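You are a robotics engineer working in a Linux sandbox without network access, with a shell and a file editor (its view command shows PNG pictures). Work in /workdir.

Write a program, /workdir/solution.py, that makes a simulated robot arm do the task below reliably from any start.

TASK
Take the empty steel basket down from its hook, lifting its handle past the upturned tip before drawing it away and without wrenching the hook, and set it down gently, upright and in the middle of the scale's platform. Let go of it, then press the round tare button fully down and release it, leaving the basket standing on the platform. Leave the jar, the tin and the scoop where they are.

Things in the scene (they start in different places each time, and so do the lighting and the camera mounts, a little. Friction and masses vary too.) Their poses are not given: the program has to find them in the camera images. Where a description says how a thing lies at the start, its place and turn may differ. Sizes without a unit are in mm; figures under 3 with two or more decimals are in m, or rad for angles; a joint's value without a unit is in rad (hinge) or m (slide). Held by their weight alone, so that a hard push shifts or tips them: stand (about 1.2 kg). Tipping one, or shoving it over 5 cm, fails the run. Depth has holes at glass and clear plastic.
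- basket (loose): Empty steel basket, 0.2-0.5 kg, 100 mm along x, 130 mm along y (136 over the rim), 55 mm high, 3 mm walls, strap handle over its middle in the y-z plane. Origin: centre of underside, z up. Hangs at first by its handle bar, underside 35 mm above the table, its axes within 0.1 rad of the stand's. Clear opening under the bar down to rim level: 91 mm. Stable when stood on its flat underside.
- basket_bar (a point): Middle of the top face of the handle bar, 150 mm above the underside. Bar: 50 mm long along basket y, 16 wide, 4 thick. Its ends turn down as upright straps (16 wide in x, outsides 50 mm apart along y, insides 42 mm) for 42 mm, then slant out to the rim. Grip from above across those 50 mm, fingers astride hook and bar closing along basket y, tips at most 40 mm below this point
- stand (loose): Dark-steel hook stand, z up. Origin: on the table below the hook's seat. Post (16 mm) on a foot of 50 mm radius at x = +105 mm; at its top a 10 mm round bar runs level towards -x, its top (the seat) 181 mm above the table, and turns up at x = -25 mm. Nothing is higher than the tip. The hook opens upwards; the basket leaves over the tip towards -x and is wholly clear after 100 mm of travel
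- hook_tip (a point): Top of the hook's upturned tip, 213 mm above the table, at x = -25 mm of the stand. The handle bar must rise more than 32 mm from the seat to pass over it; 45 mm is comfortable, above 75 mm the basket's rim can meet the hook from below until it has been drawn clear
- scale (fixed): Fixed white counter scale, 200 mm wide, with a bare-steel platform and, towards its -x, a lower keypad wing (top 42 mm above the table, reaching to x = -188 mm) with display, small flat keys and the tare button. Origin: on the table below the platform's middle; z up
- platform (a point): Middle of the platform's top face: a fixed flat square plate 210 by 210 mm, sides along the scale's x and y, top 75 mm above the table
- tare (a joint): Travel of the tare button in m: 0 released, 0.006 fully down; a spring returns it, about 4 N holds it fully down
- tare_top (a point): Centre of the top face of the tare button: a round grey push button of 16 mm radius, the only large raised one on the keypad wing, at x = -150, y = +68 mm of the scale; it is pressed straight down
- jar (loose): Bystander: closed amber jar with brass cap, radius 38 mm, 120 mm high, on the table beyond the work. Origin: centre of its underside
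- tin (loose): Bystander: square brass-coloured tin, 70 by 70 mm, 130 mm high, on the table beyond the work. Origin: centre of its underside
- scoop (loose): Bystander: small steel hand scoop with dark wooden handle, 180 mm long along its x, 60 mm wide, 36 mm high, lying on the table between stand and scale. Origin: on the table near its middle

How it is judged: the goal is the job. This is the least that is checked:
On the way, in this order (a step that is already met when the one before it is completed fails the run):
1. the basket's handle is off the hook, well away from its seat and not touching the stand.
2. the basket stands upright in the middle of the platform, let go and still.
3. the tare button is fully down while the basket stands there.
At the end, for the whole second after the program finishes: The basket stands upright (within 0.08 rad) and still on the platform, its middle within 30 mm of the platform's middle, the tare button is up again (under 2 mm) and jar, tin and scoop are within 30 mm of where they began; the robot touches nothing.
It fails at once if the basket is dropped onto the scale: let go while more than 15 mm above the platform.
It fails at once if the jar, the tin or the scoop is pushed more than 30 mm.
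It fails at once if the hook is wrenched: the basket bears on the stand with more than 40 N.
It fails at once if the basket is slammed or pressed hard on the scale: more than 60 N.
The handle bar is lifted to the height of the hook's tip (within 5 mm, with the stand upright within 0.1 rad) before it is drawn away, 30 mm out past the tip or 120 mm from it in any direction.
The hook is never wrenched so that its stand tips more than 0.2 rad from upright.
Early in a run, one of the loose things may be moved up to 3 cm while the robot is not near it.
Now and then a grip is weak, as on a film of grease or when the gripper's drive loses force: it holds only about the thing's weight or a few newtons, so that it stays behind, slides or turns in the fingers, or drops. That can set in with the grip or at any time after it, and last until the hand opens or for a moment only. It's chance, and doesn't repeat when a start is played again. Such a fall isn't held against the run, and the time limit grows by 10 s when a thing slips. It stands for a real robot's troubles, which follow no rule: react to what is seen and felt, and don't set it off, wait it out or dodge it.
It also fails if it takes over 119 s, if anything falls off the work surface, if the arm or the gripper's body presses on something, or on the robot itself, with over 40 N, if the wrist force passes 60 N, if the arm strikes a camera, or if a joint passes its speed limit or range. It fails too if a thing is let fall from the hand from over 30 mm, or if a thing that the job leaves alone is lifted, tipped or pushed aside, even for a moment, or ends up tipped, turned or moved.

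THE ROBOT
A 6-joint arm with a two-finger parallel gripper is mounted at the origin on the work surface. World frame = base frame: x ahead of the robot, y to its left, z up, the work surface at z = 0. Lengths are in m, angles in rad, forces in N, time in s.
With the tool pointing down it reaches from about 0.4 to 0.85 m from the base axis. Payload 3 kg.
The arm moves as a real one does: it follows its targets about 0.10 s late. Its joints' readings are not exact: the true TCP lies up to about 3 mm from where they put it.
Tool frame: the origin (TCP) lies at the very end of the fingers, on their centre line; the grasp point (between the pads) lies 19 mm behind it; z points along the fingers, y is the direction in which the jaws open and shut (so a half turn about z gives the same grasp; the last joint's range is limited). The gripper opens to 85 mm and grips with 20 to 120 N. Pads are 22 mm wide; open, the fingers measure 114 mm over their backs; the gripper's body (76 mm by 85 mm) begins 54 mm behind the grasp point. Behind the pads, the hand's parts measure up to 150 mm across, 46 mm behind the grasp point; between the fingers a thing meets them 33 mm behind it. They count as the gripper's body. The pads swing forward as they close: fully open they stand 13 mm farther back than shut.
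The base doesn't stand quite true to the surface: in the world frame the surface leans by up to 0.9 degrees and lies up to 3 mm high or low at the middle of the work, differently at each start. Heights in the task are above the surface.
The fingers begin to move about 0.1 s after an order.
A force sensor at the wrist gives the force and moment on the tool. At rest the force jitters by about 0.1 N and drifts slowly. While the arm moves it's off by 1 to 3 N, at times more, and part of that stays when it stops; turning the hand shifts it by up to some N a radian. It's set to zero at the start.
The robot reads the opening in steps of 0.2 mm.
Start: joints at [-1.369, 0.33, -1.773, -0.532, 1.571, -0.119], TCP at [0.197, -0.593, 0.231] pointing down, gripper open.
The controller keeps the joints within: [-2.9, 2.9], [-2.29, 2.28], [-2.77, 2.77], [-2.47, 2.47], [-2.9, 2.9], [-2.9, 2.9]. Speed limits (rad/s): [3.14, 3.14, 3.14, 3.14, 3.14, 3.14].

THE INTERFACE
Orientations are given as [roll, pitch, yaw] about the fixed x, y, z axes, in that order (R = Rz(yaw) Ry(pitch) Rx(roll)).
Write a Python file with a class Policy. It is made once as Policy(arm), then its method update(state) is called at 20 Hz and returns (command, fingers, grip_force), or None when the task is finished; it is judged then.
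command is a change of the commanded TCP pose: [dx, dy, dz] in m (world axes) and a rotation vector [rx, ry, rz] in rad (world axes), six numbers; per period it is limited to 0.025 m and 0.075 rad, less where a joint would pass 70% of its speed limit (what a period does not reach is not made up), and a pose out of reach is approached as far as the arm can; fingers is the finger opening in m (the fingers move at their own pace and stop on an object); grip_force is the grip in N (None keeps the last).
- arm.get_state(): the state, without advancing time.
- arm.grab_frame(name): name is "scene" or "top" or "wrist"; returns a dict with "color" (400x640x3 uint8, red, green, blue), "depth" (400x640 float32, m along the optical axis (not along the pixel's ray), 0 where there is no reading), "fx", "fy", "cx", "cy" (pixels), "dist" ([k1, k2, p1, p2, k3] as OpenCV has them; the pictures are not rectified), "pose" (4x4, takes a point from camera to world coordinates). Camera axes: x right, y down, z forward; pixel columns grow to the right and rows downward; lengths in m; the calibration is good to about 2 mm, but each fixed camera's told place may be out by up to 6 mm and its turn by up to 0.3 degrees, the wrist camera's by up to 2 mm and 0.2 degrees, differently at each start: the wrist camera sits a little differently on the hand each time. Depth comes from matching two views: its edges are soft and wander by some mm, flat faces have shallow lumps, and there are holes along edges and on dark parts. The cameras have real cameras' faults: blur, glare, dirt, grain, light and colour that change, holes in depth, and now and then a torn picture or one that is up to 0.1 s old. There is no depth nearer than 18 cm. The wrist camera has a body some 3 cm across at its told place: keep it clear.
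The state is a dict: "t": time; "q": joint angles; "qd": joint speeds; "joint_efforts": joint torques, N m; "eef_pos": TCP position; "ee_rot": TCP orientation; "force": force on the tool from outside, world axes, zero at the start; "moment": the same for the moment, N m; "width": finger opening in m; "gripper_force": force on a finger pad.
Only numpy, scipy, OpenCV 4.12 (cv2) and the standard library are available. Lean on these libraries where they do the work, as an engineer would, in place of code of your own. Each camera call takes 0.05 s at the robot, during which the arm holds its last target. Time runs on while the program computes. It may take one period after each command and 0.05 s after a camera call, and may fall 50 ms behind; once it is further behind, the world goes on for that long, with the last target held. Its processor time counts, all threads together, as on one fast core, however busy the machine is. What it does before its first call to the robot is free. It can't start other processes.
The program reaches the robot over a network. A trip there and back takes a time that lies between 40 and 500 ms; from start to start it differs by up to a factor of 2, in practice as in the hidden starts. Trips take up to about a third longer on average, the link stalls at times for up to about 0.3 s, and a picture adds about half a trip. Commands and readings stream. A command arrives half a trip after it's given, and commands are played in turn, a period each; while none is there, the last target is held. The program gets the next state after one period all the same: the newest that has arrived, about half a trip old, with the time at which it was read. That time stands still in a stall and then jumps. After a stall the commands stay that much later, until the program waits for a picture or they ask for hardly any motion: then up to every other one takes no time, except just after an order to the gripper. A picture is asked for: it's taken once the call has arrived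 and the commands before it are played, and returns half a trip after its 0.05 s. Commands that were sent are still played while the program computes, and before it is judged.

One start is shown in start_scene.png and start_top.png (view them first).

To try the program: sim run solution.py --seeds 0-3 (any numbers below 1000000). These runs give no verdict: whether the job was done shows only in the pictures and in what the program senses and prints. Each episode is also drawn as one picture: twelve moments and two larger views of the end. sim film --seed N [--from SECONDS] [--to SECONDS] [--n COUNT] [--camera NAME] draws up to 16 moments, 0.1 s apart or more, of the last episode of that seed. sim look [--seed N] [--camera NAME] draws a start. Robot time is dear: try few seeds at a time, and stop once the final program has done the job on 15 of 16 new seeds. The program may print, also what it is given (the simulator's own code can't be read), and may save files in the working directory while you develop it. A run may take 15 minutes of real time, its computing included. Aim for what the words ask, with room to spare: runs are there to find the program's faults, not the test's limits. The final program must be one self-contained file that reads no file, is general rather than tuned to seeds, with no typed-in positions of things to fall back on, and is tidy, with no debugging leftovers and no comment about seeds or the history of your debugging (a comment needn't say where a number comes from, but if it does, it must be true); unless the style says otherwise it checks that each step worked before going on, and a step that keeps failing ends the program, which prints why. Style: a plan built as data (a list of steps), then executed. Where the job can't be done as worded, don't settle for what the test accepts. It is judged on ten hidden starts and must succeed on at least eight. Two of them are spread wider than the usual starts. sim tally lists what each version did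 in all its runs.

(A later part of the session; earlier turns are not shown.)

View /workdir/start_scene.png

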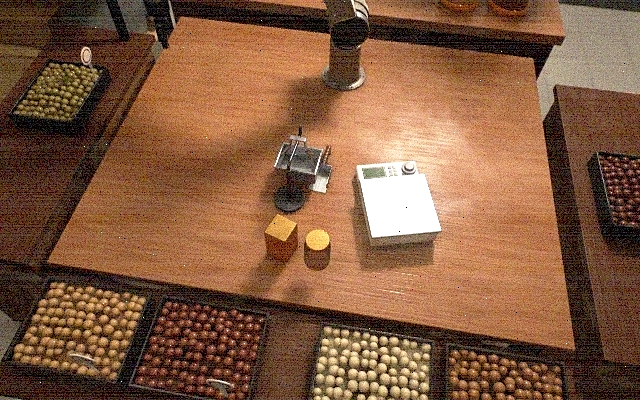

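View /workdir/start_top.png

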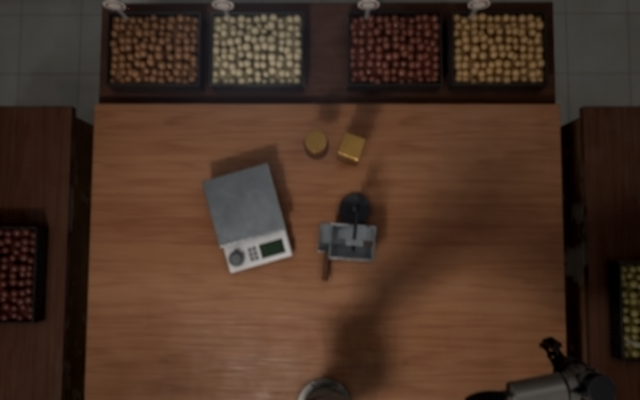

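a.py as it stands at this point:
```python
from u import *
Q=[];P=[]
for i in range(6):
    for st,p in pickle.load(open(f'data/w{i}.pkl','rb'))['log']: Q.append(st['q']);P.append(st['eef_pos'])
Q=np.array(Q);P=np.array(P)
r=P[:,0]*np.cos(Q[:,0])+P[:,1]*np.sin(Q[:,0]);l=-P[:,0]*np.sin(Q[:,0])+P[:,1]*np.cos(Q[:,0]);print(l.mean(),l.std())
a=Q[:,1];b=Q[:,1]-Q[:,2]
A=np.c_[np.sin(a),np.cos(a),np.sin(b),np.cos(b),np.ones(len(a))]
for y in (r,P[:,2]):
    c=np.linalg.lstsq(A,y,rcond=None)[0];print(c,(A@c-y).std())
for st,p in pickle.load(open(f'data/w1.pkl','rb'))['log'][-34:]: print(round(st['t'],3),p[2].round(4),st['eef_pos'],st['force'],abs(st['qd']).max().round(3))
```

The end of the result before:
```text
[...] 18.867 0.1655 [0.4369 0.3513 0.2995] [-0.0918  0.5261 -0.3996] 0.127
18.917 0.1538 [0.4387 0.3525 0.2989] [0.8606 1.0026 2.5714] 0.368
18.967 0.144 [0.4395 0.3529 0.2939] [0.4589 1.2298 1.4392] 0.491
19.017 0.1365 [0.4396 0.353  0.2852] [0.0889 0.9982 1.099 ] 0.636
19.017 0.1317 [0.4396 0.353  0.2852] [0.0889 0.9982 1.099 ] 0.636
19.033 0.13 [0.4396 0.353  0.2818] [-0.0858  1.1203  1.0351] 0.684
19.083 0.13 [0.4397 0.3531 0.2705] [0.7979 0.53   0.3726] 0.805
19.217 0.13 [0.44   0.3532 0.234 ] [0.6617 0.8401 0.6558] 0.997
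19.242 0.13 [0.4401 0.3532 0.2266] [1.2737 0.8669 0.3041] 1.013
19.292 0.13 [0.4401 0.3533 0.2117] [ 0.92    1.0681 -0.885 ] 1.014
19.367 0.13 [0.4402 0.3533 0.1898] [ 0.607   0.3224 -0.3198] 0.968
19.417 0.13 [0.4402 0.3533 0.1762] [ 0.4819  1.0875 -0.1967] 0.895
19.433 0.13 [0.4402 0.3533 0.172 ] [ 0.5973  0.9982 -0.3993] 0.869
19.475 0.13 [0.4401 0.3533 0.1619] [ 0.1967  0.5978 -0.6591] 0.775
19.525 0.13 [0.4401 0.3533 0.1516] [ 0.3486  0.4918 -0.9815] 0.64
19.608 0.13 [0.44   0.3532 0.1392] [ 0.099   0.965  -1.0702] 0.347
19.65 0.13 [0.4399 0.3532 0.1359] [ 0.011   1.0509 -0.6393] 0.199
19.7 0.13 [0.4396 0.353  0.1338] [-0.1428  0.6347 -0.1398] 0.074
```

```bash
cd /workdir; cat > solution.py <<'E'
"""Take the basket off its hook, stand it on the scale and press the tare button.

The job is the list PLAN at the end of this file. Each step checks its own result and
raises StepFailed if it did not work; the plan says how to back off and where to resume.
Things are found by fitting their known shapes to depth pictures: roughly with the fixed
cameras, then closely with the wrist camera. Poses are 4x4 matrices; units are m, rad, N, s.
"""
from collections import Counter, namedtuple

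import cv2
import numpy as np
from scipy import ndimage
from scipy.spatial import cKDTree
from scipy.spatial.transform import Rotation

PERIOD = 0.05

# The things
BASKET_HALF = np.array([0.053, 0.068])
BAR_TOP = 0.150
BAR_UNDERSIDE = 0.146
HANGING_HEIGHT = 0.035
HOOK_TIP = np.array([-0.025, 0.0, 0.213])
PLATFORM_HEIGHT = 0.075
PLATFORM_SIDE = 0.210
WING_HEIGHT = 0.042
BUTTON_TOP = np.array([-0.150, 0.068, 0.064])
BUTTON_RADIUS = 0.016
BUTTON_TRAVEL = 0.006

# The way they are handled
OPEN, SHUT = 0.085, 0.0
HANDLE_WIDTH = 0.050
GRIP_FORCE = 70.0
GRIP_DEPTH = 0.034          # TCP below the top of the bar
UNHOOK_RISE = 0.050
CARRY_HEIGHT = 0.100        # basket's underside above the table
TRAVEL_HEIGHT = 0.300       # TCP above the table, hand empty
PRESS_FORCE = 9.0
CENTRE_TOLERANCE = 0.012
MIN_REACH, MAX_REACH = 0.35, 0.84


class StepFailed(Exception):
    """A step did not have its effect."""


def require(condition, reason):
    if not condition:
        raise StepFailed(reason)


# ---------------------------------------------------------------- geometry

def shift(x=0.0, y=0.0, z=0.0):
    pose = np.eye(4)
    pose[:3, 3] = x, y, z
    return pose


def turn(x=0.0, y=0.0, z=0.0):
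    """The pose that turns by the given rotation vector."""
    pose = np.eye(4)
    pose[:3, :3] = Rotation.from_rotvec([x, y, z]).as_matrix()
    return pose


POINTING_DOWN = turn(x=np.pi)
inverse = np.linalg.inv
norm = np.linalg.norm


def to_world(pose, points):
    return np.asarray(points) @ pose[:3, :3].T + pose[:3, 3]


def to_local(pose, points):
    return (np.asarray(points) - pose[:3, 3]) @ pose[:3, :3]


def difference(start, end):
    """Translation and rotation vector, in world axes, from one pose to another."""
    rotation = Rotation.from_matrix(end[:3, :3] @ start[:3, :3].T)
    return np.r_[end[:3, 3] - start[:3, 3], rotation.as_rotvec()]


def between(start, end, share):
    step = share * difference(start, end)
    pose = turn(*step[3:]) @ start
    pose[:3, 3] = start[:3, 3] + step[:3]
    return pose


def yaw_of(pose):
    """Heading of the x axis, taken from the y axis so that pitching does not change it."""
    return np.arctan2(-pose[0, 1], pose[1, 1])


def tilt_of(pose):
    return np.arccos(np.clip(pose[2, 2], -1, 1))


def wrap(angle, period=2 * np.pi):
    return (angle + period / 2) % period - period / 2


def at_most(points, count):
    return points[np.linspace(0, len(points) - 1, min(count, len(points))).astype(int)]


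def voxel_means(points, size, min_count=1):
    """One point for each cube of the given size that holds enough points."""
    keys = np.floor(points / size).astype(np.int64) @ [1 << 40, 1 << 20, 1]
    _, cell, counts = np.unique(keys, return_inverse=True, return_counts=True)
    sums = np.stack([np.bincount(cell, points[:, axis]) for axis in range(3)], axis=1)
    return (sums / counts[:, None])[counts >= min_count]


def fit_plane(points, gates):
    """Robust plane through roughly level points, as a pose above the world's origin."""
    points = at_most(points, 6000)
    design = np.c_[points[:, :2], np.ones(len(points))]
    plane = np.array([0.0, 0.0, np.median(points[:, 2])])
    for gate in gates:
        near = abs(design @ plane - points[:, 2]) < gate
        plane = np.linalg.lstsq(design[near], points[near, 2], rcond=None)[0]
    return shift(z=plane[2]) @ turn(x=plane[1], y=-plane[0])


# ---------------------------------------------------------------- shapes

SPACING = 0.002


def ticks(length):
    count = max(1, round(length / SPACING))
    return ((np.arange(count) + 0.5) / count - 0.5) * length


def box(size, pose):
    """Surface samples of a box, as rows of point and outward normal."""
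    faces = []
    for axis in range(3):
        for side in (-1, 1):
            grid = [[side * size[k] / 2] if k == axis else ticks(size[k]) for k in range(3)]
            points = np.stack(np.meshgrid(*grid), axis=-1).reshape(-1, 3)
            normals = np.tile(side * pose[:3, axis], (len(points), 1))
            faces.append(np.c_[to_world(pose, points), normals])
    return np.vstack(faces)


def cylinder(radius, length, pose):
    """Surface samples of the side and top of a cylinder along the pose's z axis."""
    angle, z = (a.ravel() for a in np.meshgrid(ticks(2 * np.pi * radius) / radius, ticks(length)))
    outward = np.c_[np.cos(angle), np.sin(angle), 0 * z]
    top = np.stack(np.meshgrid(ticks(2 * radius), ticks(2 * radius), [length / 2]), -1).reshape(-1, 3)
    top = top[norm(top[:, :2], axis=1) < radius]
    points = np.r_[np.c_[radius * outward[:, :2], z], top]
    normals = np.r_[outward, np.tile([0.0, 0.0, 1.0], (len(top), 1))]
    return np.c_[to_world(pose, points), normals @ pose[:3, :3].T]


class Shape:
    """A rigid thing's surface, which can be fitted to measured points."""

    def __init__(self, parts):
        samples = np.vstack(parts)
        self.points, self.normals = samples[:, :3], samples[:, 3:]
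        self.tree = cKDTree(self.points)

    def near(self, pose, points, distance):
        """Which of the points lie within the distance of the surface."""
        return self.tree.query(to_local(pose, points), distance_upper_bound=distance)[0] < distance

    def facing(self, pose, eye, min_cosine):
        sight = to_local(pose, eye) - self.points
        return (sight * self.normals).sum(1) > min_cosine * norm(sight, axis=1)

    def fit(self, pose, points, eye, gates, standing=False):
        """Refine a pose by ICP, one round per gate; a standing thing only slides and turns."""
        facing = self.facing(pose, eye, 0.02)
        samples, normals = self.points[facing], self.normals[facing]
        tree = cKDTree(samples, balanced_tree=False)
        free = [0, 1, 5] if standing else list(range(6))
        for gate in gates:
            local = to_local(pose, points)
            distance, index = tree.query(local, distance_upper_bound=gate)
            matched = distance < gate
            if matched.sum() < 20:
                break
            local, index, distance = local[matched], index[matched], distance[matched]
            offset, direction = local - samples[index], normals[index]
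            past_edge = norm(np.cross(offset, direction), axis=1) > 0.75 * SPACING
            direction[past_edge] = offset[past_edge] / distance[past_edge, None]
            weight = 1 - (distance / gate) ** 2
            jacobian = np.c_[direction, np.cross(local, direction)][:, free] * weight[:, None]
            error = (offset * direction).sum(1) * weight
            step = np.zeros(6)
            step[free] = np.linalg.solve(jacobian.T @ jacobian + 1e-3 * np.eye(len(free)),
                                         jacobian.T @ error)
            pose = pose @ shift(*step[:3]) @ turn(*step[3:])
        return pose

    def evidence(self, pose, view, tolerance=0.004):
        """How many surface samples a picture confirms, and how many it sees right through."""
        samples = self.points[self.facing(pose, view.eye, 0.3)]
        gap = view.depth_beyond(to_world(pose, samples))
        return int((abs(gap) < tolerance).sum()), int((gap > 2 * tolerance).sum())


def basket_shape():
    parts = [box((0.100, 0.130, 0.003), shift(z=0.0015)), box((0.016, 0.050, 0.004), shift(z=0.148))]
    for half in (np.eye(4), turn(z=np.pi)):
        parts += [box((0.003, 0.130, 0.055), half @ shift(x=0.0485, z=0.0275)),
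                  box((0.100, 0.003, 0.055), half @ shift(y=0.0635, z=0.0275)),
                  box((0.006, 0.136, 0.003), half @ shift(x=0.050, z=0.0535)),
                  box((0.106, 0.006, 0.003), half @ shift(y=0.065, z=0.0535)),
                  box((0.016, 0.004, 0.042), half @ shift(y=0.023, z=0.129)),
                  box((0.016, 0.004, 0.065), half @ shift(y=0.0412, z=0.0803) @ turn(x=0.616))]
    return Shape(parts)


def stand_shape():
    return Shape([cylinder(0.050, 0.012, shift(x=0.105, z=0.006)),
                  cylinder(0.008, 0.144, shift(x=0.105, z=0.084)),
                  cylinder(0.005, 0.018, shift(x=0.103, z=0.165)),
                  cylinder(0.005, 0.120, shift(x=0.040, z=0.176) @ turn(y=np.pi / 2)),
                  cylinder(0.005, 0.037, shift(x=-0.024, z=0.1945))])


BASKET = basket_shape()
STAND = stand_shape()

# The open hand as boxes in the tool frame (centre, half size): pads, links, body, camera.
HAND_BOXES = [((0, 0.050, -0.035), (0.012, 0.010, 0.032)), ((0, -0.050, -0.035), (0.012, 0.010, 0.032)),
              ((0, 0, -0.085), (0.020, 0.075, 0.030)), ((0, 0, -0.160), (0.038, 0.043, 0.087)),
              ((0.060, 0, -0.150), (0.035, 0.025, 0.025))]

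ROUGH_GATES = [0.030] * 3 + [0.015] * 4 + [0.008] * 4
CLOSE_GATES = [0.012] * 4 + [0.006] * 4 + [0.003] * 5


# ---------------------------------------------------------------- seeing

class View:
    """One depth picture as points in the world, without the smear along its edges."""

    def __init__(self, frame):
        self.depth = frame["depth"]
        self.pose = np.asarray(frame["pose"], float)
        self.eye = self.pose[:3, 3]
        self.matrix = np.array([[frame["fx"], 0, frame["cx"]], [0, frame["fy"], frame["cy"]], [0, 0, 1]])
        self.distortion = np.asarray(frame["dist"], float)
        smooth = abs(cv2.medianBlur(self.depth, 3) - self.depth) < 0.008 * self.depth
        rows, columns = np.nonzero(smooth)
        require(len(rows) > 1000, "the picture has no depth")
        pixels = np.c_[columns, rows].astype(np.float32)[:, None]
        rays = cv2.undistortPoints(pixels, self.matrix, self.distortion)[:, 0]
        self.points = to_world(self.pose, np.c_[rays, np.ones(len(rays))] * self.depth[smooth][:, None])

    def around(self, centre, radius):
        """The points within a horizontal distance of a place."""
        return self.points[norm(self.points[:, :2] - centre[:2], axis=1) < radius]

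    def depth_beyond(self, points):
        """How far behind each point the measured surface lies; points with no reading are left out."""
        local = to_local(self.pose, points)
        pixels = cv2.projectPoints(local, np.zeros(3), np.zeros(3), self.matrix, self.distortion)[0][:, 0]
        inside = ((pixels > 0) & (pixels < np.array(self.depth.shape[::-1]) - 1)).all(1)
        columns, rows = np.rint(pixels[inside]).astype(int).T
        depth = self.depth[rows, columns]
        return (depth - local[inside, 2])[depth > 0]

    def work_area(self):
        x, y, z = self.points.T
        return self.points[(x > 0.25) & (x < 0.98) & (abs(y) < 0.60) & (z > -0.025) & (z < 0.25)]

    def table(self):
        points = self.work_area()
        points = points[points[:, 2] < 0.025]
        require(len(points) > 2000, "the table is not in view")
        return fit_plane(points, (0.020, 0.010, 0.006, 0.004))


def layer(points, table, low, high):
    """The points between two heights above the table."""
    height = to_local(table, points)[:, 2]
    return points[(height > low) & (height < high)]


def find_scale(points, table, size_tolerance):
    """The scale's pose, from the large square at platform height and the wing beside it."""
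    cell = 0.005
    level = layer(points, table, PLATFORM_HEIGHT - 0.010, PLATFORM_HEIGHT + 0.012)
    require(len(level) > 500, "the scale's platform is not in view")
    flat = to_local(table, level)[:, :2]
    cells = tuple(((flat - flat.min(0)) / cell).astype(int).T + 3)
    grid = np.zeros(np.max(cells, axis=1) + 4, bool)
    grid[cells] = True
    solid = ndimage.binary_fill_holes(ndimage.binary_closing(grid))
    labels, count = ndimage.label(ndimage.binary_opening(solid, iterations=3))
    require(count > 0, "the scale's platform is not in view")
    largest = labels == 1 + np.argmax(np.bincount(labels.ravel())[1:])
    flat = flat[ndimage.binary_dilation(largest, iterations=2)[cells]]

    yaw = np.radians(cv2.minAreaRect(flat.astype(np.float32))[2])
    low, high = np.percentile(flat @ turn(z=yaw)[:2, :2], (0.3, 99.7), axis=0)
    require(abs(high - low - PLATFORM_SIDE).max() < size_tolerance, "no whole platform is in view")
    square = table @ turn(z=yaw) @ shift(*(low + high) / 2)

    wing = layer(points, table, WING_HEIGHT - 0.010, WING_HEIGHT + 0.010)
    poses = [square @ turn(z=quarter * np.pi / 2) for quarter in range(4)]
    votes = [(abs(to_local(pose, wing)[:, :2] - [-0.152, 0]) < [0.032, 0.095]).all(1).sum() for pose in poses]
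    require(max(votes) > 100, "the scale's keypad is not in view")
    return poses[np.argmax(votes)]


def find_stand(view, table):
    """The stand's pose: the post's end of the level bar is tried at every high point."""
    points = voxel_means(layer(view.work_area(), table, 0.020, 0.225), 0.004)
    high = layer(points, table, 0.160, 0.225)
    require(len(high) > 15, "the hook is not in view")
    low = cKDTree(layer(points, table, 0.025, 0.100))
    tops = cKDTree(high)
    hook = np.r_[[[x, 0, 0.181] for x in np.linspace(-0.02, 0.10, 13)],
                 [[0, y, 0.185] for y in np.linspace(-0.024, 0.024, 6)]]
    rim = at_most(BASKET.points[abs(BASKET.points[:, 2] - 0.055) < 1e-4], 24) + [0, 0, HANGING_HEIGHT]

    def misfit(pose):
        return sum(np.minimum(tree.query(to_world(pose, outline), distance_upper_bound=0.03)[0], 0.03).mean()
                   for tree, outline in ((tops, hook), (low, rim)))

    seats = at_most(voxel_means(to_local(table, high) * [1, 1, 0], 0.012), 60)
    pose = min((table @ shift(*seat) @ turn(z=yaw) for seat in seats
                for yaw in np.radians(np.arange(0, 360, 12))), key=misfit)
    pose = STAND.fit(pose, high, view.eye, ROUGH_GATES[3:], standing=True)
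    require(misfit(pose) < 0.022, "nothing in view looks like the stand with the basket")
    return pose


def best_basket(view, points, guesses, gates, count):
    """Fit the basket from each guess and keep the pose that the picture bears out best."""
    require(len(points) > 100, "the basket is not in view")

    def merit(pose):
        confirmed, refuted = BASKET.evidence(pose, view)
        return confirmed - 2 * refuted

    few = at_most(points, count)
    ranked = sorted((BASKET.fit(guess, few, view.eye, gates) for guess in guesses), key=merit)
    pose = max((BASKET.fit(rough, at_most(points, 3000), view.eye, CLOSE_GATES) for rough in ranked[-3:]),
               key=merit)
    confirmed, refuted = BASKET.evidence(pose, view)
    require(confirmed > 400 and refuted < 0.2 * confirmed, "nothing in view looks like the basket")
    return pose


def find_button(view, scale):
    """The middle of the tare button's top face."""
    points = to_local(scale, view.around(to_world(scale, BUTTON_TOP), BUTTON_RADIUS + 0.010))
    points = points[abs(points[:, 2] - BUTTON_TOP[2]) < 0.005]
    require(len(points) > 150, "the raised tare button is not in view")
    height = np.median(points[:, 2])
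    face = points[abs(points[:, 2] - height) < 0.0015]
    centre, radius = cv2.minEnclosingCircle(1000 * face[:, :2].astype(np.float32))
    require(abs(radius / 1000 - BUTTON_RADIUS) < 0.003, "the tare button is only partly in view")
    return to_world(scale, [centre[0] / 1000, centre[1] / 1000, height])


# ---------------------------------------------------------------- choosing grips and routes

def hand_clearance(hand, points):
    """Least distance between the open hand and the points."""
    local = to_local(hand, points)
    return min(norm(np.maximum(abs(local - centre) - half, 0), axis=1).min() for centre, half in HAND_BOXES)


def grip_pose(basket, lean=0.0):
    """The TCP pose that has the pads on the upright straps, leaning about the jaws' axis."""
    pads = 0.019
    return basket @ shift(z=BAR_TOP - GRIP_DEPTH + pads) @ turn(y=lean) @ POINTING_DOWN @ shift(z=pads)


def side_clearance(places, obstacles):
    """For rows of x, y, yaw: the distance from the basket's outline to the nearest obstacle."""
    dx, dy = (obstacles[None, :, k] - places[:, k, None] for k in (0, 1))
    cos, sin = np.cos(places[:, 2:]), np.sin(places[:, 2:])
    beyond_x = abs(cos * dx + sin * dy) - BASKET_HALF[0]
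    beyond_y = abs(cos * dy - sin * dx) - BASKET_HALF[1]
    outside = np.hypot(np.maximum(beyond_x, 0), np.maximum(beyond_y, 0))
    return (outside + np.minimum(np.maximum(beyond_x, beyond_y), 0)).min(1)


def plan_route(start, goal, obstacles):
    """A short, roomy way (rows of x, y, yaw) round the tall things, or None if there is none."""
    middle = (start + goal) / 2
    offsets = np.linspace(-0.28, 0.28, 15)
    least_room = min(0.015, side_clearance(np.array([start, goal]), obstacles).min() - 0.002)
    best, best_cost = None, np.inf
    for via in (np.r_[middle[:2] + (dx, dy), yaw] for dx in offsets for dy in offsets
                for yaw in (middle[2], start[2])):
        places = np.r_[np.linspace(start, via, 15), np.linspace(via, goal, 15)]
        reach = norm(places[:, :2], axis=1)
        if reach.min() < min(MIN_REACH, reach[0] - 0.005) or norm(via[:2]) > MAX_REACH:
            continue
        room = side_clearance(places, obstacles)
        tightness = np.maximum(1 - room[1:] / 0.05, 0)
        cost = norm(np.diff(places[:, :2], axis=0), axis=1) @ (1 + 30 * tightness ** 2)
        if room.min() > least_room and cost < best_cost - 1e-6:
            best, best_cost = via, cost
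    if best is None:
        return None
    straight = np.linspace(start, goal, 30)
    return [goal] if side_clearance(straight, obstacles).min() > 0.04 else [best, goal]


# ---------------------------------------------------------------- moving

class Robot:
    """Motions as generators that yield one pose change per period."""

    def __init__(self, arm):
        self.arm = arm
        self.state = arm.get_state()
        self.target = self.pose
        self.fingers = OPEN

    @property
    def pose(self):
        pose = shift(*self.state["eef_pos"])
        pose[:3, :3] = Rotation.from_euler("xyz", self.state["ee_rot"]).as_matrix()
        return pose

    @property
    def force(self):
        return np.asarray(self.state["force"])

    @property
    def time(self):
        return self.state["t"]

    def look(self, camera):
        frame = self.arm.grab_frame(camera)
        self.state = self.arm.get_state()
        return View(frame)

    def command(self, pose):
        change = difference(self.target, pose)
        self.target = pose
        return change

    def wait(self, seconds, until=lambda: False):
        """Hold still for a time on the robot's own clock; returns whether the condition came first."""
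        end = self.time + seconds
        while self.time < end:
            if until():
                return True
            yield np.zeros(6)
        return False

    def glide(self, goal, speed, guard=None):
        """Send a straight move with a smooth start and stop."""
        start = self.target
        step = difference(start, goal)
        distance, angle = norm(step[:3]), norm(step[3:])
        duration = max(1.5 * distance / speed, 1.5 * angle / 0.9, np.sqrt(6 * distance / 0.8), 0.2)
        for share in np.linspace(0, 1, int(duration / PERIOD) + 2)[1:]:
            if guard:
                guard()
            yield self.command(between(start, goal, share * share * (3 - 2 * share)))

    def move(self, goal, speed=0.3, guard=None):
        """Move to a pose and see that the arm has come to rest there."""
        def arrived():
            if guard:
                guard()
            error = difference(self.pose, goal)
            return norm(error[:3]) < 0.002 and norm(error[3:]) < 0.01 and max(abs(self.state["qd"])) < 0.03

        for _ in range(2):
            yield from self.glide(goal, speed, guard)
            if (yield from self.wait(2.0, arrived)):
                return
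            self.target = self.pose  # the controller cut the move short and does not make it up
        raise StepFailed("the arm does not reach its target")

    def set_fingers(self, opening):
        """Open or close the fingers and wait until they have stopped."""
        self.fingers = opening
        first = self.state["width"]

        def there():
            return abs(self.state["width"] - opening) < 0.002

        yield from self.wait(1.5, lambda: there() or abs(self.state["width"] - first) > 0.002)
        for _ in range(15):
            before = self.state["width"]
            if (yield from self.wait(0.2, there)) or abs(self.state["width"] - before) < 0.0005:
                return

    def mean_force(self, seconds=0.3):
        readings, end = [], self.time + seconds
        while self.time < end:
            yield np.zeros(6)
            readings.append(self.force)
        return np.mean(readings, axis=0)

    def contact_guard(self, limit):
        """A check that fails once the wrist force has changed by more than the limit."""
        rest = self.force
        return lambda: require(norm(self.force - rest) < limit, "the hand ran into something")

    def creep_down(self, rest, force, distance):
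        """Go down until the upward force has grown by `force`; returns whether it did.

        The target never leads the last reported pose by more than a fraction of a
        millimetre, so late readings slow the approach instead of hardening the contact.
        """
        lowest = self.target[2, 3] - distance
        offset = self.pose[2, 3] - self.target[2, 3]
        end = self.time + 3.0 + distance / 0.001
        while self.time < end and self.pose[2, 3] - offset > lowest:
            felt = self.force[2] - rest[2]
            if felt > force:
                return True
            lead = self.pose[2, 3] - offset - self.target[2, 3]
            allowed = 0.0010 + 0.00005 * max(felt, 0)
            yield self.command(shift(z=-np.clip(allowed - lead, 0, 0.00015)) @ self.target)
        return False


# ---------------------------------------------------------------- the steps

class Job:
    """What is known of the scene, and the steps that act on it."""

    def __init__(self, robot):
        self.robot = robot
        self.table = self.scale = self.stand = self.basket = self.button = None
        self.obstacles = None   # points on the jar, the tin and anything else as tall
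        self.grip = None        # TCP pose chosen for gripping the basket
        self.in_hand = None     # the basket's pose in the tool frame
        self.hanging = True
        self.tries = Counter()

    # -- helpers

    def hover(self, pose, height):
        """The TCP pose that points down above a pose's origin, with the same heading."""
        x, y, yaw = self.place_of(pose)
        return self.table @ shift(x, y, height) @ turn(z=yaw) @ POINTING_DOWN

    def place_of(self, pose):
        local = inverse(self.table) @ pose
        return np.r_[local[:2, 3], yaw_of(local)]

    def height_of(self, pose):
        return to_local(self.table, pose[:3, 3])[2]

    def new_viewpoint(self, subject):
        """A small offset that differs at each look at a subject, to get round glare."""
        self.tries[subject] += 1
        return shift(*[(0, -0.025), (0, 0), (-0.02, 0.02), (-0.03, -0.01)][self.tries[subject] % 4])

    def travel(self, goal):
        """Take the empty hand to a pose, passing above everything on the table."""
        def raised(pose):
            return shift(z=max(0, TRAVEL_HEIGHT - self.height_of(pose))) @ pose

        if norm(difference(self.robot.target, goal)[:2]) > 0.06:
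            yield from self.robot.glide(raised(self.robot.target), 0.3)
            yield from self.robot.glide(raised(goal), 0.4)
        yield from self.robot.move(goal)

    def loose_points(self, view, centre, radius):
        """Points near a place that belong to neither table, scale nor stand."""
        points = voxel_means(layer(view.around(centre, radius), self.table, 0.006, 0.45), 0.002)
        x, y, z = to_local(self.scale, points).T
        top = np.where(x > -0.110, PLATFORM_HEIGHT, WING_HEIGHT) + 0.006
        on_scale = (x > -0.193) & (x < 0.110) & (abs(y) < 0.110) & (z < top)
        return points[~on_scale & ~STAND.near(self.stand, points, 0.003)]

    def track_basket(self, view, guesses):
        points = self.loose_points(view, to_world(guesses[0], [0, 0, 0.05]), 0.10)
        return best_basket(view, points, guesses, ROUGH_GATES[3:], 800)

    def search_basket(self, view):
        """Find the basket however it lies, near the place where it was last known."""
        points = self.loose_points(view, self.basket[:3, 3], 0.22)
        if len(self.obstacles):
            points = points[cKDTree(self.obstacles[:, :2]).query(points[:, :2])[0] > 0.012]
        upper = voxel_means(layer(points, self.table, 0.042, 0.30), 0.008)
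        require(len(upper) > 20, "the basket is not in view")
        centre = shift(*np.percentile(upper, (5, 95), axis=0).mean(0))
        centre[2, 3] = np.median(upper[:, 2])
        tilts = [np.eye(4)] + [turn(**{axis: angle}) for axis in "xy" for angle in (0.6, 1.2, 1.8)]
        guesses = [centre @ turn(z=yaw) @ tilt @ shift(z=-0.05)
                   for tilt in tilts for yaw in np.radians(np.arange(0, 360, 36))]
        points = points[norm(points - centre[:3, 3], axis=1) < 0.13]
        return best_basket(view, points, guesses, [0.05] * 3 + ROUGH_GATES, 300)

    def map_obstacles(self, wrist):
        """Note what stands as high as the carried basket, apart from basket and stand."""
        scene = self.robot.look("scene")
        found = []
        for view, table, margin in ((wrist, self.table, 0.010), (scene, scene.table(), 0.028)):
            points = voxel_means(layer(view.work_area(), table, 0.100, 0.145), 0.012, min_count=6)
            found.append(points[~BASKET.near(self.basket, points, margin) & ~STAND.near(self.stand, points, margin)])
        self.obstacles = voxel_means(np.vstack(found), 0.012)

    def tall_things(self, with_hook):
        """Obstacles and stand, seen from above in the table's frame."""
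        stand = STAND.points[STAND.points[:, 2] > 0.09]
        stand = stand if with_hook else stand[stand[:, 2] < 0.15]
        points = np.r_[self.obstacles, to_world(self.stand, stand)]
        return voxel_means(to_local(self.table, points) * [1, 1, 0], 0.008)

    def holding(self):
        return abs(self.robot.state["width"] - HANDLE_WIDTH) < 0.006

    def carry_to(self, baskets, speed):
        """Take the held basket through some poses, stopping if it is lost or meets something."""
        no_contact = self.robot.contact_guard(15.0)

        def guard():
            require(self.holding(), "the basket slipped out of the fingers")
            self.basket = self.robot.pose @ self.in_hand
            no_contact()

        for basket in baskets[:-1]:
            yield from self.robot.glide(basket @ inverse(self.in_hand), speed, guard)
        yield from self.robot.move(baskets[-1] @ inverse(self.in_hand), speed, guard)

    def measure_slip(self):
        """See how the basket now sits in the hand; returns how far its bar has moved there."""
        view = self.robot.look("wrist")
        require(self.holding(), "the basket slipped out of the fingers")
        expected = self.robot.pose @ self.in_hand
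        try:
            self.basket = self.track_basket(view, [expected])
        except StepFailed:
            pivot = shift(z=BAR_TOP - GRIP_DEPTH / 2)
            guesses = [shift(z=-drop) @ expected @ pivot @ turn(y=swing) @ inverse(pivot)
                       for drop in (0, 0.012, 0.024) for swing in (0, -0.25, 0.25)]
            self.basket = self.track_basket(self.robot.look("wrist"), guesses)
        self.in_hand = inverse(self.robot.pose) @ self.basket
        return norm(to_world(self.basket, [0, 0, BAR_TOP]) - to_world(expected, [0, 0, BAR_TOP]))

    def upright_at(self, place, height):
        return self.table @ shift(place[0], place[1], height) @ turn(z=place[2])

    def on_platform(self):
        """The basket's pose relative to the middle of the platform's top."""
        return inverse(self.scale @ shift(z=PLATFORM_HEIGHT)) @ self.basket

    # -- conditions

    def basket_is_off_hook(self):
        return not self.hanging

    def basket_is_placed(self):
        local = self.on_platform()
        return (self.in_hand is None and norm(local[:2, 3]) < CENTRE_TOLERANCE
                and abs(local[2, 3]) < 0.006 and tilt_of(local) < 0.05)

    # -- steps

    def survey(self):
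        """Find the table, the scale and the stand roughly, with a fixed camera."""
        self.tries["survey"] += 1
        view = self.robot.look("top" if self.tries["survey"] % 2 else "scene")
        self.table = view.table()
        self.scale = find_scale(view.work_area(), self.table, 0.025)
        self.stand = find_stand(view, self.table)
        self.basket = self.stand @ shift(z=HANGING_HEIGHT)
        yield from self.robot.set_fingers(OPEN)

    def measure_scale(self):
        yield from self.travel(self.hover(self.scale @ shift(x=-0.010) @ self.new_viewpoint("scale"), 0.38))
        view = self.robot.look("wrist")
        table = view.table()
        self.scale = find_scale(view.around(self.scale[:3, 3], 0.25), table, 0.010)
        self.table = table

    def measure_stand(self):
        yield from self.travel(self.hover(self.stand @ self.new_viewpoint("stand"), 0.33))
        view = self.robot.look("wrist")
        stand = find_stand(view, self.table)
        points = voxel_means(layer(view.around(stand[:3, 3], 0.18), self.table, 0.006, 0.225), 0.002)
        self.stand = STAND.fit(stand, points, view.eye, CLOSE_GATES, standing=True)
        self.basket = self.track_basket(view, [self.stand @ shift(z=HANGING_HEIGHT)])
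        self.map_obstacles(view)

    def find_basket(self):
        """Look where the basket should be; if it is not there, search from higher up."""
        above = self.basket @ self.new_viewpoint("basket")
        height = max(self.height_of(self.basket) + BAR_TOP + 0.08, 0.265)
        yield from self.travel(self.hover(above, height))
        view = self.robot.look("wrist")
        try:
            self.basket = self.track_basket(view, [self.basket])
        except StepFailed:
            yield from self.travel(self.hover(above @ shift(x=-0.03), 0.36))
            view = self.robot.look("wrist")
            self.basket = self.search_basket(view)

        points = voxel_means(layer(view.around(self.stand[:3, 3], 0.18), self.table, 0.006, 0.225), 0.002)
        points = points[~BASKET.near(self.basket, points, 0.003)]
        stand = STAND.fit(self.stand, points, view.eye, CLOSE_GATES, standing=True)
        if STAND.evidence(stand, view)[0] > max(STAND.evidence(self.stand, view)[0], 300):
            self.stand = stand
        x, y, z = to_local(self.stand, to_world(self.basket, [0, 0, BAR_UNDERSIDE]))
        self.hanging = -0.035 < x < 0.10 and abs(y) < 0.03 and z > 0.165

        # Of the basket's two like sides, take the one that keeps the wrist camera away from the base.
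        ahead = self.stand[:2, 0] if self.hanging else self.basket[:2, 3]
        if abs(wrap(yaw_of(self.basket) - np.arctan2(ahead[1], ahead[0]))) > np.pi / 2:
            self.basket = self.basket @ turn(z=np.pi)

    def choose_grip(self):
        """Straight from above, unless the basket has toppled or something is in the way."""
        if self.hanging:
            return grip_pose(self.basket)
        stand = to_world(self.stand, STAND.points[::5])
        scale = to_world(self.scale, box((0.21, 0.21, 0.075), shift(z=0.0375))[::13, :3])
        things = np.r_[stand, scale, self.obstacles]
        leans = np.radians(np.arange(-60, 61, 5))
        for lean in sorted(leans, key=lambda a: a ** 2 + tilt_of(grip_pose(self.basket, a) @ POINTING_DOWN) ** 2):
            grip = grip_pose(self.basket, lean)
            room = min(hand_clearance(grip @ shift(z=-back), things) for back in np.linspace(0, 0.12, 7))
            lowest = min(self.height_of(grip @ shift(*centre)) - abs(grip[2, :3]) @ half
                         for centre, half in HAND_BOXES)
            if min(room, lowest) > 0.004 and tilt_of(grip @ POINTING_DOWN) < 1.1:
                return grip
        raise StepFailed("the basket lies so that the hand cannot get at its handle")

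    def grip_handle(self):
        robot = self.robot
        grip = self.choose_grip()
        yield from robot.set_fingers(OPEN)
        yield from self.travel(grip @ shift(z=-0.08 if self.hanging else -0.12))
        yield from robot.move(grip, 0.08, robot.contact_guard(7.0))
        yield from robot.set_fingers(SHUT)
        require(self.holding(), "the fingers did not close on the handle")
        self.in_hand = inverse(robot.pose) @ self.basket

    def lift_past_tip(self):
        x, y, _ = self.place_of(self.basket @ shift(z=BAR_TOP))
        lifted = self.upright_at((x, y, self.place_of(self.basket)[2]), HANGING_HEIGHT + UNHOOK_RISE)
        yield from self.carry_to([lifted], 0.07)
        require(self.measure_slip() < 0.006, "the basket slid in the fingers")
        bar = to_local(self.stand, to_world(self.basket, [0, 0, BAR_UNDERSIDE]))
        require(bar[2] > HOOK_TIP[2] + 0.008, "the handle is not above the hook's tip")

    def draw_away(self):
        """Draw the basket out along the hook, as far as there is room."""
        start = self.place_of(self.basket)
        outward = -np.r_[(inverse(self.table) @ self.stand)[:2, 0], 0]
        places = start + np.linspace(0, 0.12, 13)[:, None] * outward
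        room = side_clearance(places, self.tall_things(with_hook=False))
        free = (room > min(0.008, room[0] - 0.002)) & (norm(places[:, :2], axis=1) > MIN_REACH - 0.03)
        end = places[max(np.cumprod(free).sum() - 1, 0)]
        drawn = self.upright_at(end, HANGING_HEIGHT + UNHOOK_RISE)
        require(to_local(self.stand, drawn[:3, 3])[0] < HOOK_TIP[0] - 0.02, "there is no room to draw the basket out")
        yield from self.carry_to([drawn], 0.15)
        self.hanging = False

    def carry_to_scale(self):
        start = self.place_of(self.basket)
        goal = self.place_of(self.scale)
        goal[2] = start[2] + wrap(goal[2] - start[2], np.pi / 2)
        route = plan_route(start, goal, self.tall_things(with_hook=True))
        height = CARRY_HEIGHT if route else HOOK_TIP[2] + 0.025
        yield from self.carry_to([self.upright_at(place, height) for place in [start] + (route or [goal])], 0.25)

    def set_down(self):
        """Lower the basket to just above the platform, then on until the platform takes its weight."""
        robot = self.robot
        self.measure_slip()
        standing = self.scale @ shift(z=PLATFORM_HEIGHT) @ turn(z=yaw_of(self.on_platform()))
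        yield from self.carry_to([standing @ shift(z=0.004)], 0.05)
        rest = yield from robot.mean_force()
        touched = yield from robot.creep_down(rest, 1.5, 0.009)
        self.measure_slip()
        gap = self.on_platform()[2, 3]
        require(gap < (0.005 if touched else 0.002), "the basket has not reached the platform")

    def let_go(self):
        yield from self.robot.set_fingers(OPEN)
        require(self.robot.state["width"] > OPEN - 0.008, "the fingers did not open")
        self.in_hand = None
        yield from self.robot.move(self.robot.target @ shift(z=-0.10), 0.2)

    def check_basket(self):
        yield from self.find_basket()
        require(self.basket_is_placed(), "the basket does not stand upright in the middle of the platform")

    def measure_button(self):
        self.robot.fingers = SHUT
        above = self.scale @ shift(*BUTTON_TOP) @ shift(x=-0.012) @ self.new_viewpoint("button")
        yield from self.travel(self.hover(above, 0.145))
        self.button = find_button(self.robot.look("wrist"), self.scale)

    def press_button(self):
        """Press with the shut fingertips until the button meets its stop, then come up again."""
        robot = self.robot
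        top = self.scale @ POINTING_DOWN
        top[:3, 3] = self.button
        yield from robot.set_fingers(SHUT)
        yield from robot.move(top @ shift(z=-0.008), 0.12, robot.contact_guard(10.0))
        rest = yield from robot.mean_force()
        yield from robot.move(top @ shift(z=0.001), 0.02, robot.contact_guard(15.0))
        stopped = yield from robot.creep_down(rest, PRESS_FORCE, BUTTON_TRAVEL + 0.005)
        held = (yield from robot.mean_force(0.5))[2] - rest[2]
        travel = to_local(top, robot.pose[:3, 3])[2]
        yield from robot.move(top @ shift(z=-0.03), 0.08)
        require(stopped and held > 0.7 * PRESS_FORCE, "the tare button's stop was not felt")
        require(travel > BUTTON_TRAVEL - 0.004, "the tare button did not go down")

    # -- ways of backing off

    def release_safely(self):
        """Rest the basket on what is below it if it is still held, then open and withdraw."""
        robot = self.robot
        yield from robot.wait(0.6)
        if self.in_hand is not None and self.holding():
            try:
                yield from self.put_back()
            except StepFailed as failure:
                require(not self.holding(), f"the basket cannot be put down safely: {failure}")
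        yield from self.let_go()

    def put_back(self):
        self.measure_slip()
        bar = to_local(self.stand, to_world(self.basket, [0, 0, BAR_UNDERSIDE]))
        if self.hanging and bar[0] > HOOK_TIP[0] + 0.013:
            drop = bar[2] - HANGING_HEIGHT - BAR_UNDERSIDE
        else:
            require(norm(self.on_platform()[:2, 3]) < 0.04, "it is above neither the hook's seat nor the platform")
            drop = self.on_platform()[2, 3] - 0.002
        yield from self.carry_to([shift(z=0.001 - drop) @ self.basket], 0.05)


# ---------------------------------------------------------------- the plan

Step = namedtuple("Step", "name action skip_if back_off resume_at", defaults=(None, None, None))
MAX_FAILURES = 4

PLAN = [
    Step("survey", Job.survey),
    Step("measure scale", Job.measure_scale),
    Step("measure stand", Job.measure_stand),
    Step("find basket", Job.find_basket),
    Step("grip handle", Job.grip_handle, Job.basket_is_placed, Job.release_safely, "find basket"),
    Step("lift past tip", Job.lift_past_tip, Job.basket_is_off_hook, Job.release_safely, "find basket"),
    Step("draw away", Job.draw_away, Job.basket_is_off_hook, Job.release_safely, "find basket"),
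    Step("carry to scale", Job.carry_to_scale, Job.basket_is_placed, Job.release_safely, "find basket"),
    Step("set down", Job.set_down, Job.basket_is_placed, Job.release_safely, "find basket"),
    Step("let go", Job.let_go, Job.basket_is_placed),
    Step("check basket", Job.check_basket, resume_at="find basket"),
    Step("measure button", Job.measure_button),
    Step("press button", Job.press_button, resume_at="measure button"),
    Step("check button is up", Job.measure_button),
    Step("check basket again", Job.check_basket, resume_at="find basket"),
]


def execute(plan, job):
    """Run the steps in turn; a step that keeps failing ends the run."""
    names = [step.name for step in plan]
    failures = Counter()
    index = 0
    while index < len(plan):
        step = plan[index]
        try:
            if not (step.skip_if and step.skip_if(job)):
                yield from step.action(job)
            index += 1
        except StepFailed as failure:
            print(f"{job.robot.time:.1f} s: '{step.name}' failed: {failure}")
            failures[step.name] += 1
            try:
                if step.back_off:
                    yield from step.back_off(job)
                require(failures[step.name] < MAX_FAILURES, f"'{step.name}' keeps failing: {failure}")
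            except StepFailed as reason:
                print(f"Giving up: {reason}")
                return
            index = names.index(step.resume_at or step.name)
    print(f"{job.robot.time:.1f} s: done; the basket stands "
          f"{1000 * norm(job.on_platform()[:2, 3]):.0f} mm from the platform's middle and tare was pressed")


class Policy:
    def __init__(self, arm):
        self.robot = Robot(arm)
        self.commands = execute(PLAN, Job(self.robot))

    def update(self, state):
        self.robot.state = state
        command = next(self.commands, None)
        return None if command is None else (command, self.robot.fingers, GRIP_FORCE)
E
cat > off.py <<'E'
import pickle,time,numpy as np
from solution import *
np.set_printoptions(precision=4,suppress=True,linewidth=150)
pl=lambda T:np.r_[T[:3,3],yaw_of(T),tilt_of(T)]
for i in range(8):
    d=pickle.load(open(f'data/s{i}.pkl','rb'))
    for n in('top','scene'):
        t=time.process_time()
        try:
            v=View(d[n][0]);tb=v.table();print(i,n,pl(find_scale(v.work_area(),tb,.025)),end=' ');print(pl(find_stand(v,tb)),round(time.process_time()-t,2))
        except StepFailed as e: print(i,n,e)
for i in range(6):
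    d=pickle.load(open(f'data/w{i}.pkl','rb'));j=Job(None)
    v=View(d['scale']);j.table=v.table();j.scale=find_scale(v.points,j.table,.01);print(i,'scale',pl(j.scale),'btn',to_local(j.scale,find_button(View(d['btn']),j.scale)))
    for k in('b1','b2'):
        t=time.process_time();v=View(d[k]);s=find_stand(v,j.table)
        p=voxel_means(layer(v.around(s[:3,3],.18),j.table,.006,.225),.002);j.stand=STAND.fit(s,p,v.eye,CLOSE_GATES,True)
        t1=time.process_time();b=j.track_basket(v,[j.stand@shift(z=.035)]);t2=time.process_time()
        print('  ',pl(j.stand),STAND.evidence(j.stand,v),pl(inverse(j.stand)@b),BASKET.evidence(b,v),round(t1-t,2),round(t2-t1,2))
    j.basket=b;j.obstacles=np.zeros((0,3));t=time.process_time()
    try: print('   search',pl(inverse(j.stand)@j.search_basket(v)),time.process_time()-t)
    except StepFailed as e: print(e)
E
OMP_NUM_THREADS=1 python3 off.py
```

```text
0 top [ 0.6125 -0.1969 -0.0023  0.1449  0.0102] 0 top nothing in view looks like the stand with the basket
0 scene [ 0.5974 -0.1964  0.0043  0.158   0.0133] 0 scene nothing in view looks like the stand with the basket
1 top [ 0.5836  0.2754 -0.0017 -0.0782  0.0178] [ 0.5162 -0.322  -0.0025  0.5657  0.0178] 0.19
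1 scene [ 0.5885  0.2642 -0.0045 -0.0455  0.0132] [ 0.5152 -0.3375 -0.0037  0.6404  0.0132] 0.16
2 top [ 0.6004 -0.2117 -0.0015 -0.3264  0.0109] [ 0.4873  0.134   0.0016 -0.6172  0.0109] 0.19
2 scene [ 0.5904 -0.2042 -0.0092 -0.311   0.0147] 2 scene nothing in view looks like the stand with the basket
3 top [ 0.565   0.2036 -0.0028 -0.2486  0.0124] [ 0.4461 -0.1827 -0.0046 -0.0984  0.0124] 0.17
3 scene [ 0.5651  0.2081 -0.0044 -0.2431  0.0158] 3 scene nothing in view looks like the stand with the basket
4 top [ 0.5921 -0.2357 -0.0043 -0.2483  0.0103] [ 0.617   0.2481 -0.0047 -0.0066  0.0103] 0.2
4 scene [ 0.5876 -0.241   0.0099 -0.2415  0.0134] [0.6023 0.2491 0.0082 0.0084 0.0134] 0.18
5 top [ 0.6063  0.256  -0.0051 -0.3139  0.0135] [ 0.656  -0.1346 -0.0104 -0.4015  0.0135] 0.18
5 scene [ 0.6062  0.2491  0.0065 -0.3225  0.0107] 5 scene nothing in view looks like the stand with the basket
6 top [ 0.6163 -0.2208  0.0064 -0.1126  0.0108] [ 0.6752  0.1389  0.0061 -0.2774  0.0108] 0.17
6 scene [ 0.6252 -0.2174  0.0023 -0.1107  0.0106] [ 0.6749  0.146   0.0033 -0.2731  0.0106] 0.17
7 top [0.5983 0.2597 0.0094 0.2404 0.016 ] 7 top nothing in view looks like the stand with the basket
7 scene [0.592  0.267  0.008  0.2296 0.0132] [ 0.6612 -0.1679  0.0025 -0.1681  0.0132] 0.18
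0 scale [ 0.611  -0.1922  0.0007  0.1767  0.0161] btn [-0.1504  0.0687  0.0644]
   [ 0.6504  0.2052  0.0071 -0.734   0.0161] (937, 242) [0.007  0.001  0.0317 0.0768 0.0025] (3096, 53) 0.28 0.11
   [ 0.6505  0.2054  0.0071 -0.7426  0.0161] (963, 232) [0.0073 0.0006 0.0318 0.0778 0.0019] (2599, 44) 0.25 0.1
   search [0.0073 0.0006 0.0318 0.0786 0.0018] 1.9800648939999999
1 scale [ 0.59    0.2737  0.0003 -0.0536  0.0165] btn [-0.1494  0.0663  0.063 ]
   [ 0.5291 -0.3223 -0.002   0.5924  0.0165] (841, 14) [-0.0024 -0.0016  0.0385 -0.0129  0.0081] (3122, 52) 0.27 0.1
   [ 0.5293 -0.323  -0.0021  0.6028  0.0165] (662, 15) [-0.002  -0.0008  0.0385 -0.0247  0.0102] (2996, 33) 0.29 0.11
   search [-0.0021 -0.0007  0.0385 -0.0249  0.0091] 1.7799048109999998
2 scale [ 0.5982 -0.2074 -0.0036 -0.299   0.0148] btn [-0.1502  0.0679  0.064 ]
   [ 0.4874  0.1396  0.0008 -0.6717  0.0148] (1378, 98) [ 0.0038 -0.0004  0.034  -0.001   0.0033] (3238, 44) 0.26 0.11
   [ 0.4873  0.1391  0.0008 -0.6671  0.0148] (1275, 87) [ 0.0038 -0.      0.034  -0.0063  0.0032] (2854, 33) 0.3 0.11
   search [ 0.0038 -0.      0.0339 -0.0061  0.0041] 1.8549133260000001
3 scale [ 0.5656  0.2149 -0.0024 -0.2186  0.0174] btn [-0.1485  0.0679  0.0633]
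   [ 0.4549 -0.1768 -0.0085 -0.0108  0.0174] (1057, 20) [-0.0015 -0.0002  0.0381 -0.008   0.0067] (3276, 66) 0.27 0.09
   [ 0.4548 -0.1766 -0.0085 -0.0082  0.0174] (863, 6) [-0.0018 -0.0006  0.0381 -0.0111  0.0052] (3032, 57) 0.27 0.09
   search [-0.0019 -0.0006  0.0381 -0.01    0.0028] 1.8840265170000006
4 scale [ 0.6006 -0.2349  0.0012 -0.2154  0.0072] btn [-0.1501  0.0679  0.0642]
   [0.622  0.2509 0.0027 0.1126 0.0072] (864, 155) [ 0.0015 -0.0007  0.032  -0.0479  0.0045] (2704, 56) 0.25 0.1
   [0.6222 0.2487 0.0027 0.0397 0.0072] (752, 284) [0.0014 0.0014 0.0321 0.0244 0.0048] (3120, 40) 0.25 0.11
   search [ 0.0014  0.0014  0.0321 -3.1172  0.0044] 2.016174914999999
5 scale [ 0.6098  0.259   0.0016 -0.3042  0.0184] btn [-0.1488  0.0676  0.0628]
   [ 0.6626 -0.1347 -0.0057 -0.3769  0.0184] (1273, 15) [ 0.0091 -0.0004  0.037  -0.0141  0.006 ] (2819, 65) 0.29 0.11
   [ 0.6624 -0.1349 -0.0057 -0.3762  0.0184] (1112, 15) [ 0.0093 -0.0002  0.037  -0.0155  0.0069] (3144, 44) 0.28 0.1
nothing in view looks like the basket
```

```bash
cd /workdir; python3 - <<'E'
s=open('solution.py').read()
def rep(a,b):
    global s
    assert s.count(a)==1,a
    s=s.replace(a,b)
rep("def basket_shape():","def basket_parts():")
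rep("    return Shape(parts)\n","    return parts\n")
rep(s[s.index("def stand_shape"):s.index("# The open hand as")],'''def stand_parts():
    return [cylinder(0.050, 0.012, shift(x=0.105, z=0.006)),
            cylinder(0.008, 0.144, shift(x=0.105, z=0.084)),
            cylinder(0.005, 0.018, shift(x=0.103, z=0.165)),
            cylinder(0.005, 0.120, shift(x=0.040, z=0.176) @ turn(y=np.pi / 2)),
            cylinder(0.005, 0.037, shift(x=-0.024, z=0.1945))]


BASKET = Shape(basket_parts())
STAND = Shape(stand_parts())
STAND_WITH_BASKET = Shape(stand_parts() + [part + [0, 0, HANGING_HEIGHT, 0, 0, 0] for part in basket_parts()])

''')
rep('''"""The stand's pose: the post's end of the level bar is tried at every high point."""''','''"""The stand's rough pose, from the cross of hook and handle with the basket's rim below it."""''')
rep('''    pose = min((table @ shift(*seat) @ turn(z=yaw) for seat in seats
                for yaw in np.radians(np.arange(0, 360, 12))), key=misfit)
    pose = STAND.fit(pose, high, view.eye, ROUGH_GATES[3:], standing=True)
    require(misfit(pose) < 0.022,''','''    pose = min((table @ shift(*seat) @ turn(z=yaw) for seat in seats
                for yaw in np.radians(np.arange(0, 360, 12))), key=misfit)
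    nearby = points[STAND_WITH_BASKET.near(pose, points, 0.020)]
    pose = STAND_WITH_BASKET.fit(pose, nearby, view.eye, ROUGH_GATES[3:], standing=True)
    print(round(misfit(pose),4),end=' ')
    require(misfit(pose) < 0.030,''')
rep('''        stand = find_stand(view, self.table)
        points''','''        self.table = view.table()
        stand = find_stand(view, self.table)
        points''')
rep('''        table = view.table()
        self.scale = find_scale(view.around(self.scale[:3, 3], 0.25), table, 0.010)
        self.table = table
''','''        self.scale = find_scale(view.around(self.scale[:3, 3], 0.25), view.table(), 0.010)
''')
rep('''    flat = to_local(table, level)[:, :2]
''','''    level = to_local(table, level)
    flat = level[:, :2]
''')
rep('''    flat = flat[ndimage.binary_dilation(largest, iterations=2)[cells]]
''','''    level = level[ndimage.binary_dilation(largest, iterations=2)[cells]]
    flat = level[:, :2]
''')
rep("shift(*(low + high) / 2)","shift(*(low + high) / 2, np.median(level[:, 2]) - PLATFORM_HEIGHT)")
open('solution.py','w').write(s)
o=open('off.py').read().replace("v=View(d[k]);s=","v=View(d[k]);j.table=v.table();s=").split("    j.basket=b")[0]
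open('off.py','w').write(o)
E
OMP_NUM_THREADS=1 python3 off.py; sed -i '/print(round(misfit/d' solution.py
```

```text
0 top [ 0.6125 -0.1969 -0.0018  0.1449  0.0102] 0.0193 [ 0.6637  0.2002  0.0016 -0.6761  0.0102] 0.23
0 scene [ 0.5974 -0.1964  0.0046  0.158   0.0133] 0.015 [ 0.648   0.1986  0.0088 -0.7305  0.0133] 0.25
1 top [ 0.5836  0.2754 -0.0022 -0.0782  0.0178] 0.0178 [ 0.5189 -0.3223 -0.0025  0.5942  0.0178] 0.24
1 scene [ 0.5885  0.2642 -0.0048 -0.0455  0.0132] 0.0128 [ 0.5255 -0.3312 -0.0038  0.5769  0.0132] 0.19
2 top [ 0.6004 -0.2117 -0.0014 -0.3264  0.0109] 0.0177 [ 0.4982  0.1342  0.0017 -0.6822  0.0109] 0.19
2 scene [ 0.5904 -0.2042 -0.0101 -0.311   0.0147] 0.0144 [ 0.4832  0.1394 -0.0043 -0.6788  0.0147] 0.21
3 top [ 0.565   0.2036 -0.0033 -0.2486  0.0124] 0.0173 [ 0.4511 -0.1855 -0.0046 -0.0545  0.0124] 0.19
3 scene [ 0.5651  0.2081 -0.0056 -0.2431  0.0158] 0.0148 [ 0.4529 -0.1834 -0.0074 -0.0327  0.0158] 0.18
4 top [ 0.5921 -0.2357 -0.004  -0.2483  0.0103] 0.0195 [ 0.6243  0.2515 -0.0047  0.0534  0.0103] 0.2
4 scene [ 0.5876 -0.241   0.0091 -0.2415  0.0134] 0.013 [0.6147 0.2449 0.008  0.0507 0.0134] 0.22
5 top [ 0.6063  0.256  -0.0051 -0.3139  0.0135] 0.0164 [ 0.6687 -0.1416 -0.0105 -0.4027  0.0135] 0.21
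5 scene [ 0.6062  0.2491  0.0059 -0.3225  0.0107] 0.0161 [ 0.6674 -0.147   0.0023 -0.4122  0.0107] 0.21
6 top [ 0.6163 -0.2208  0.0058 -0.1126  0.0108] 0.0198 [ 0.6777  0.1394  0.006  -0.3282  0.0108] 0.21
6 scene [ 0.6252 -0.2174  0.0018 -0.1107  0.0106] 0.0114 [ 0.6839  0.1424  0.0032 -0.3371  0.0106] 0.21
7 top [0.5983 0.2597 0.0086 0.2404 0.016 ] 0.0194 [ 0.6833 -0.1762  0.0054 -0.1421  0.016 ] 0.2
7 scene [0.592  0.267  0.0078 0.2296 0.0132] 0.0135 [ 0.6722 -0.1694  0.0025 -0.1605  0.0132] 0.2
0 scale [ 0.611  -0.1922  0.0008  0.1767  0.0161] btn [-0.1504  0.0687  0.0643]
0.004    [ 0.6507  0.2063  0.0039 -0.7178  0.0174] (1384, 53) [ 0.0073 -0.0001  0.0349  0.0606  0.003 ] (3091, 53) 0.32 0.1
0.0047    [ 0.6505  0.2062  0.004  -0.7216  0.0169] (1299, 50) [ 0.0076 -0.0002  0.0349  0.0577  0.0017] (2599, 44) 0.32 0.12
1 scale [ 0.59    0.2737  0.0002 -0.0536  0.0165] btn [-0.1494  0.0663  0.063 ]
0.0043    [ 0.5303 -0.3233  0.0017  0.5979  0.0089] (1250, 46) [-0.0026 -0.0003  0.0348 -0.0182  0.0014] (3134, 59) 0.35 0.1
0.0041    [ 0.5303 -0.3235  0.0017  0.6028  0.0091] (1032, 46) [-0.0025  0.      0.0347 -0.0245  0.0033] (2989, 31) 0.32 0.1
2 scale [ 0.5982 -0.2074 -0.0035 -0.299   0.0148] btn [-0.1502  0.0679  0.0639]
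0.0039    [ 0.4866  0.1399  0.0001 -0.6669  0.0156] (1407, 59) [ 0.0045 -0.0001  0.0347 -0.0054  0.0017] (3232, 44) 0.31 0.1
0.0039    [ 0.4865  0.1394  0.0001 -0.6638  0.0155] (1329, 45) [ 0.0045  0.0002  0.0347 -0.0097  0.0026] (2852, 34) 0.31 0.09
3 scale [ 0.5656  0.2149 -0.0023 -0.2186  0.0174] btn [-0.1485  0.0679  0.0632]
0.0039    [ 0.4558 -0.177  -0.0053 -0.0073  0.0209] (1316, 45) [-0.0023 -0.0001  0.0349 -0.0119  0.0019] (3281, 73) 0.31 0.1
0.0039    [ 0.4555 -0.1773 -0.0052 -0.0074  0.021 ] (1141, 27) [-0.0025 -0.      0.0349 -0.0115  0.0019] (3018, 55) 0.31 0.1
4 scale [ 0.6006 -0.2349  0.0013 -0.2154  0.0072] btn [-0.1501  0.0679  0.0641]
0.0039    [ 0.6211  0.2503 -0.0003  0.0792  0.0126] (1260, 40) [ 0.0023  0.      0.0351 -0.0149  0.0021] (2705, 55) 0.29 0.1
0.0042    [ 0.6211  0.2501 -0.0002  0.0735  0.0126] (1021, 40) [ 0.0022 -0.0001  0.035  -0.01    0.0009] (3115, 40) 0.28 0.09
5 scale [ 0.6098  0.259   0.0015 -0.3042  0.0184] btn [-0.1488  0.0676  0.0629]
0.0042    [ 0.6629 -0.1351 -0.0034 -0.3764  0.0186] (1279, 50) [ 0.0087 -0.0002  0.0347 -0.0143  0.0026] (2839, 59) 0.34 0.1
0.0043    [ 0.6627 -0.1351 -0.0034 -0.3808  0.0184] (1138, 52) [ 0.0089 -0.0001  0.0347 -0.0101  0.0017] (3141, 42) 0.35 0.1
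```

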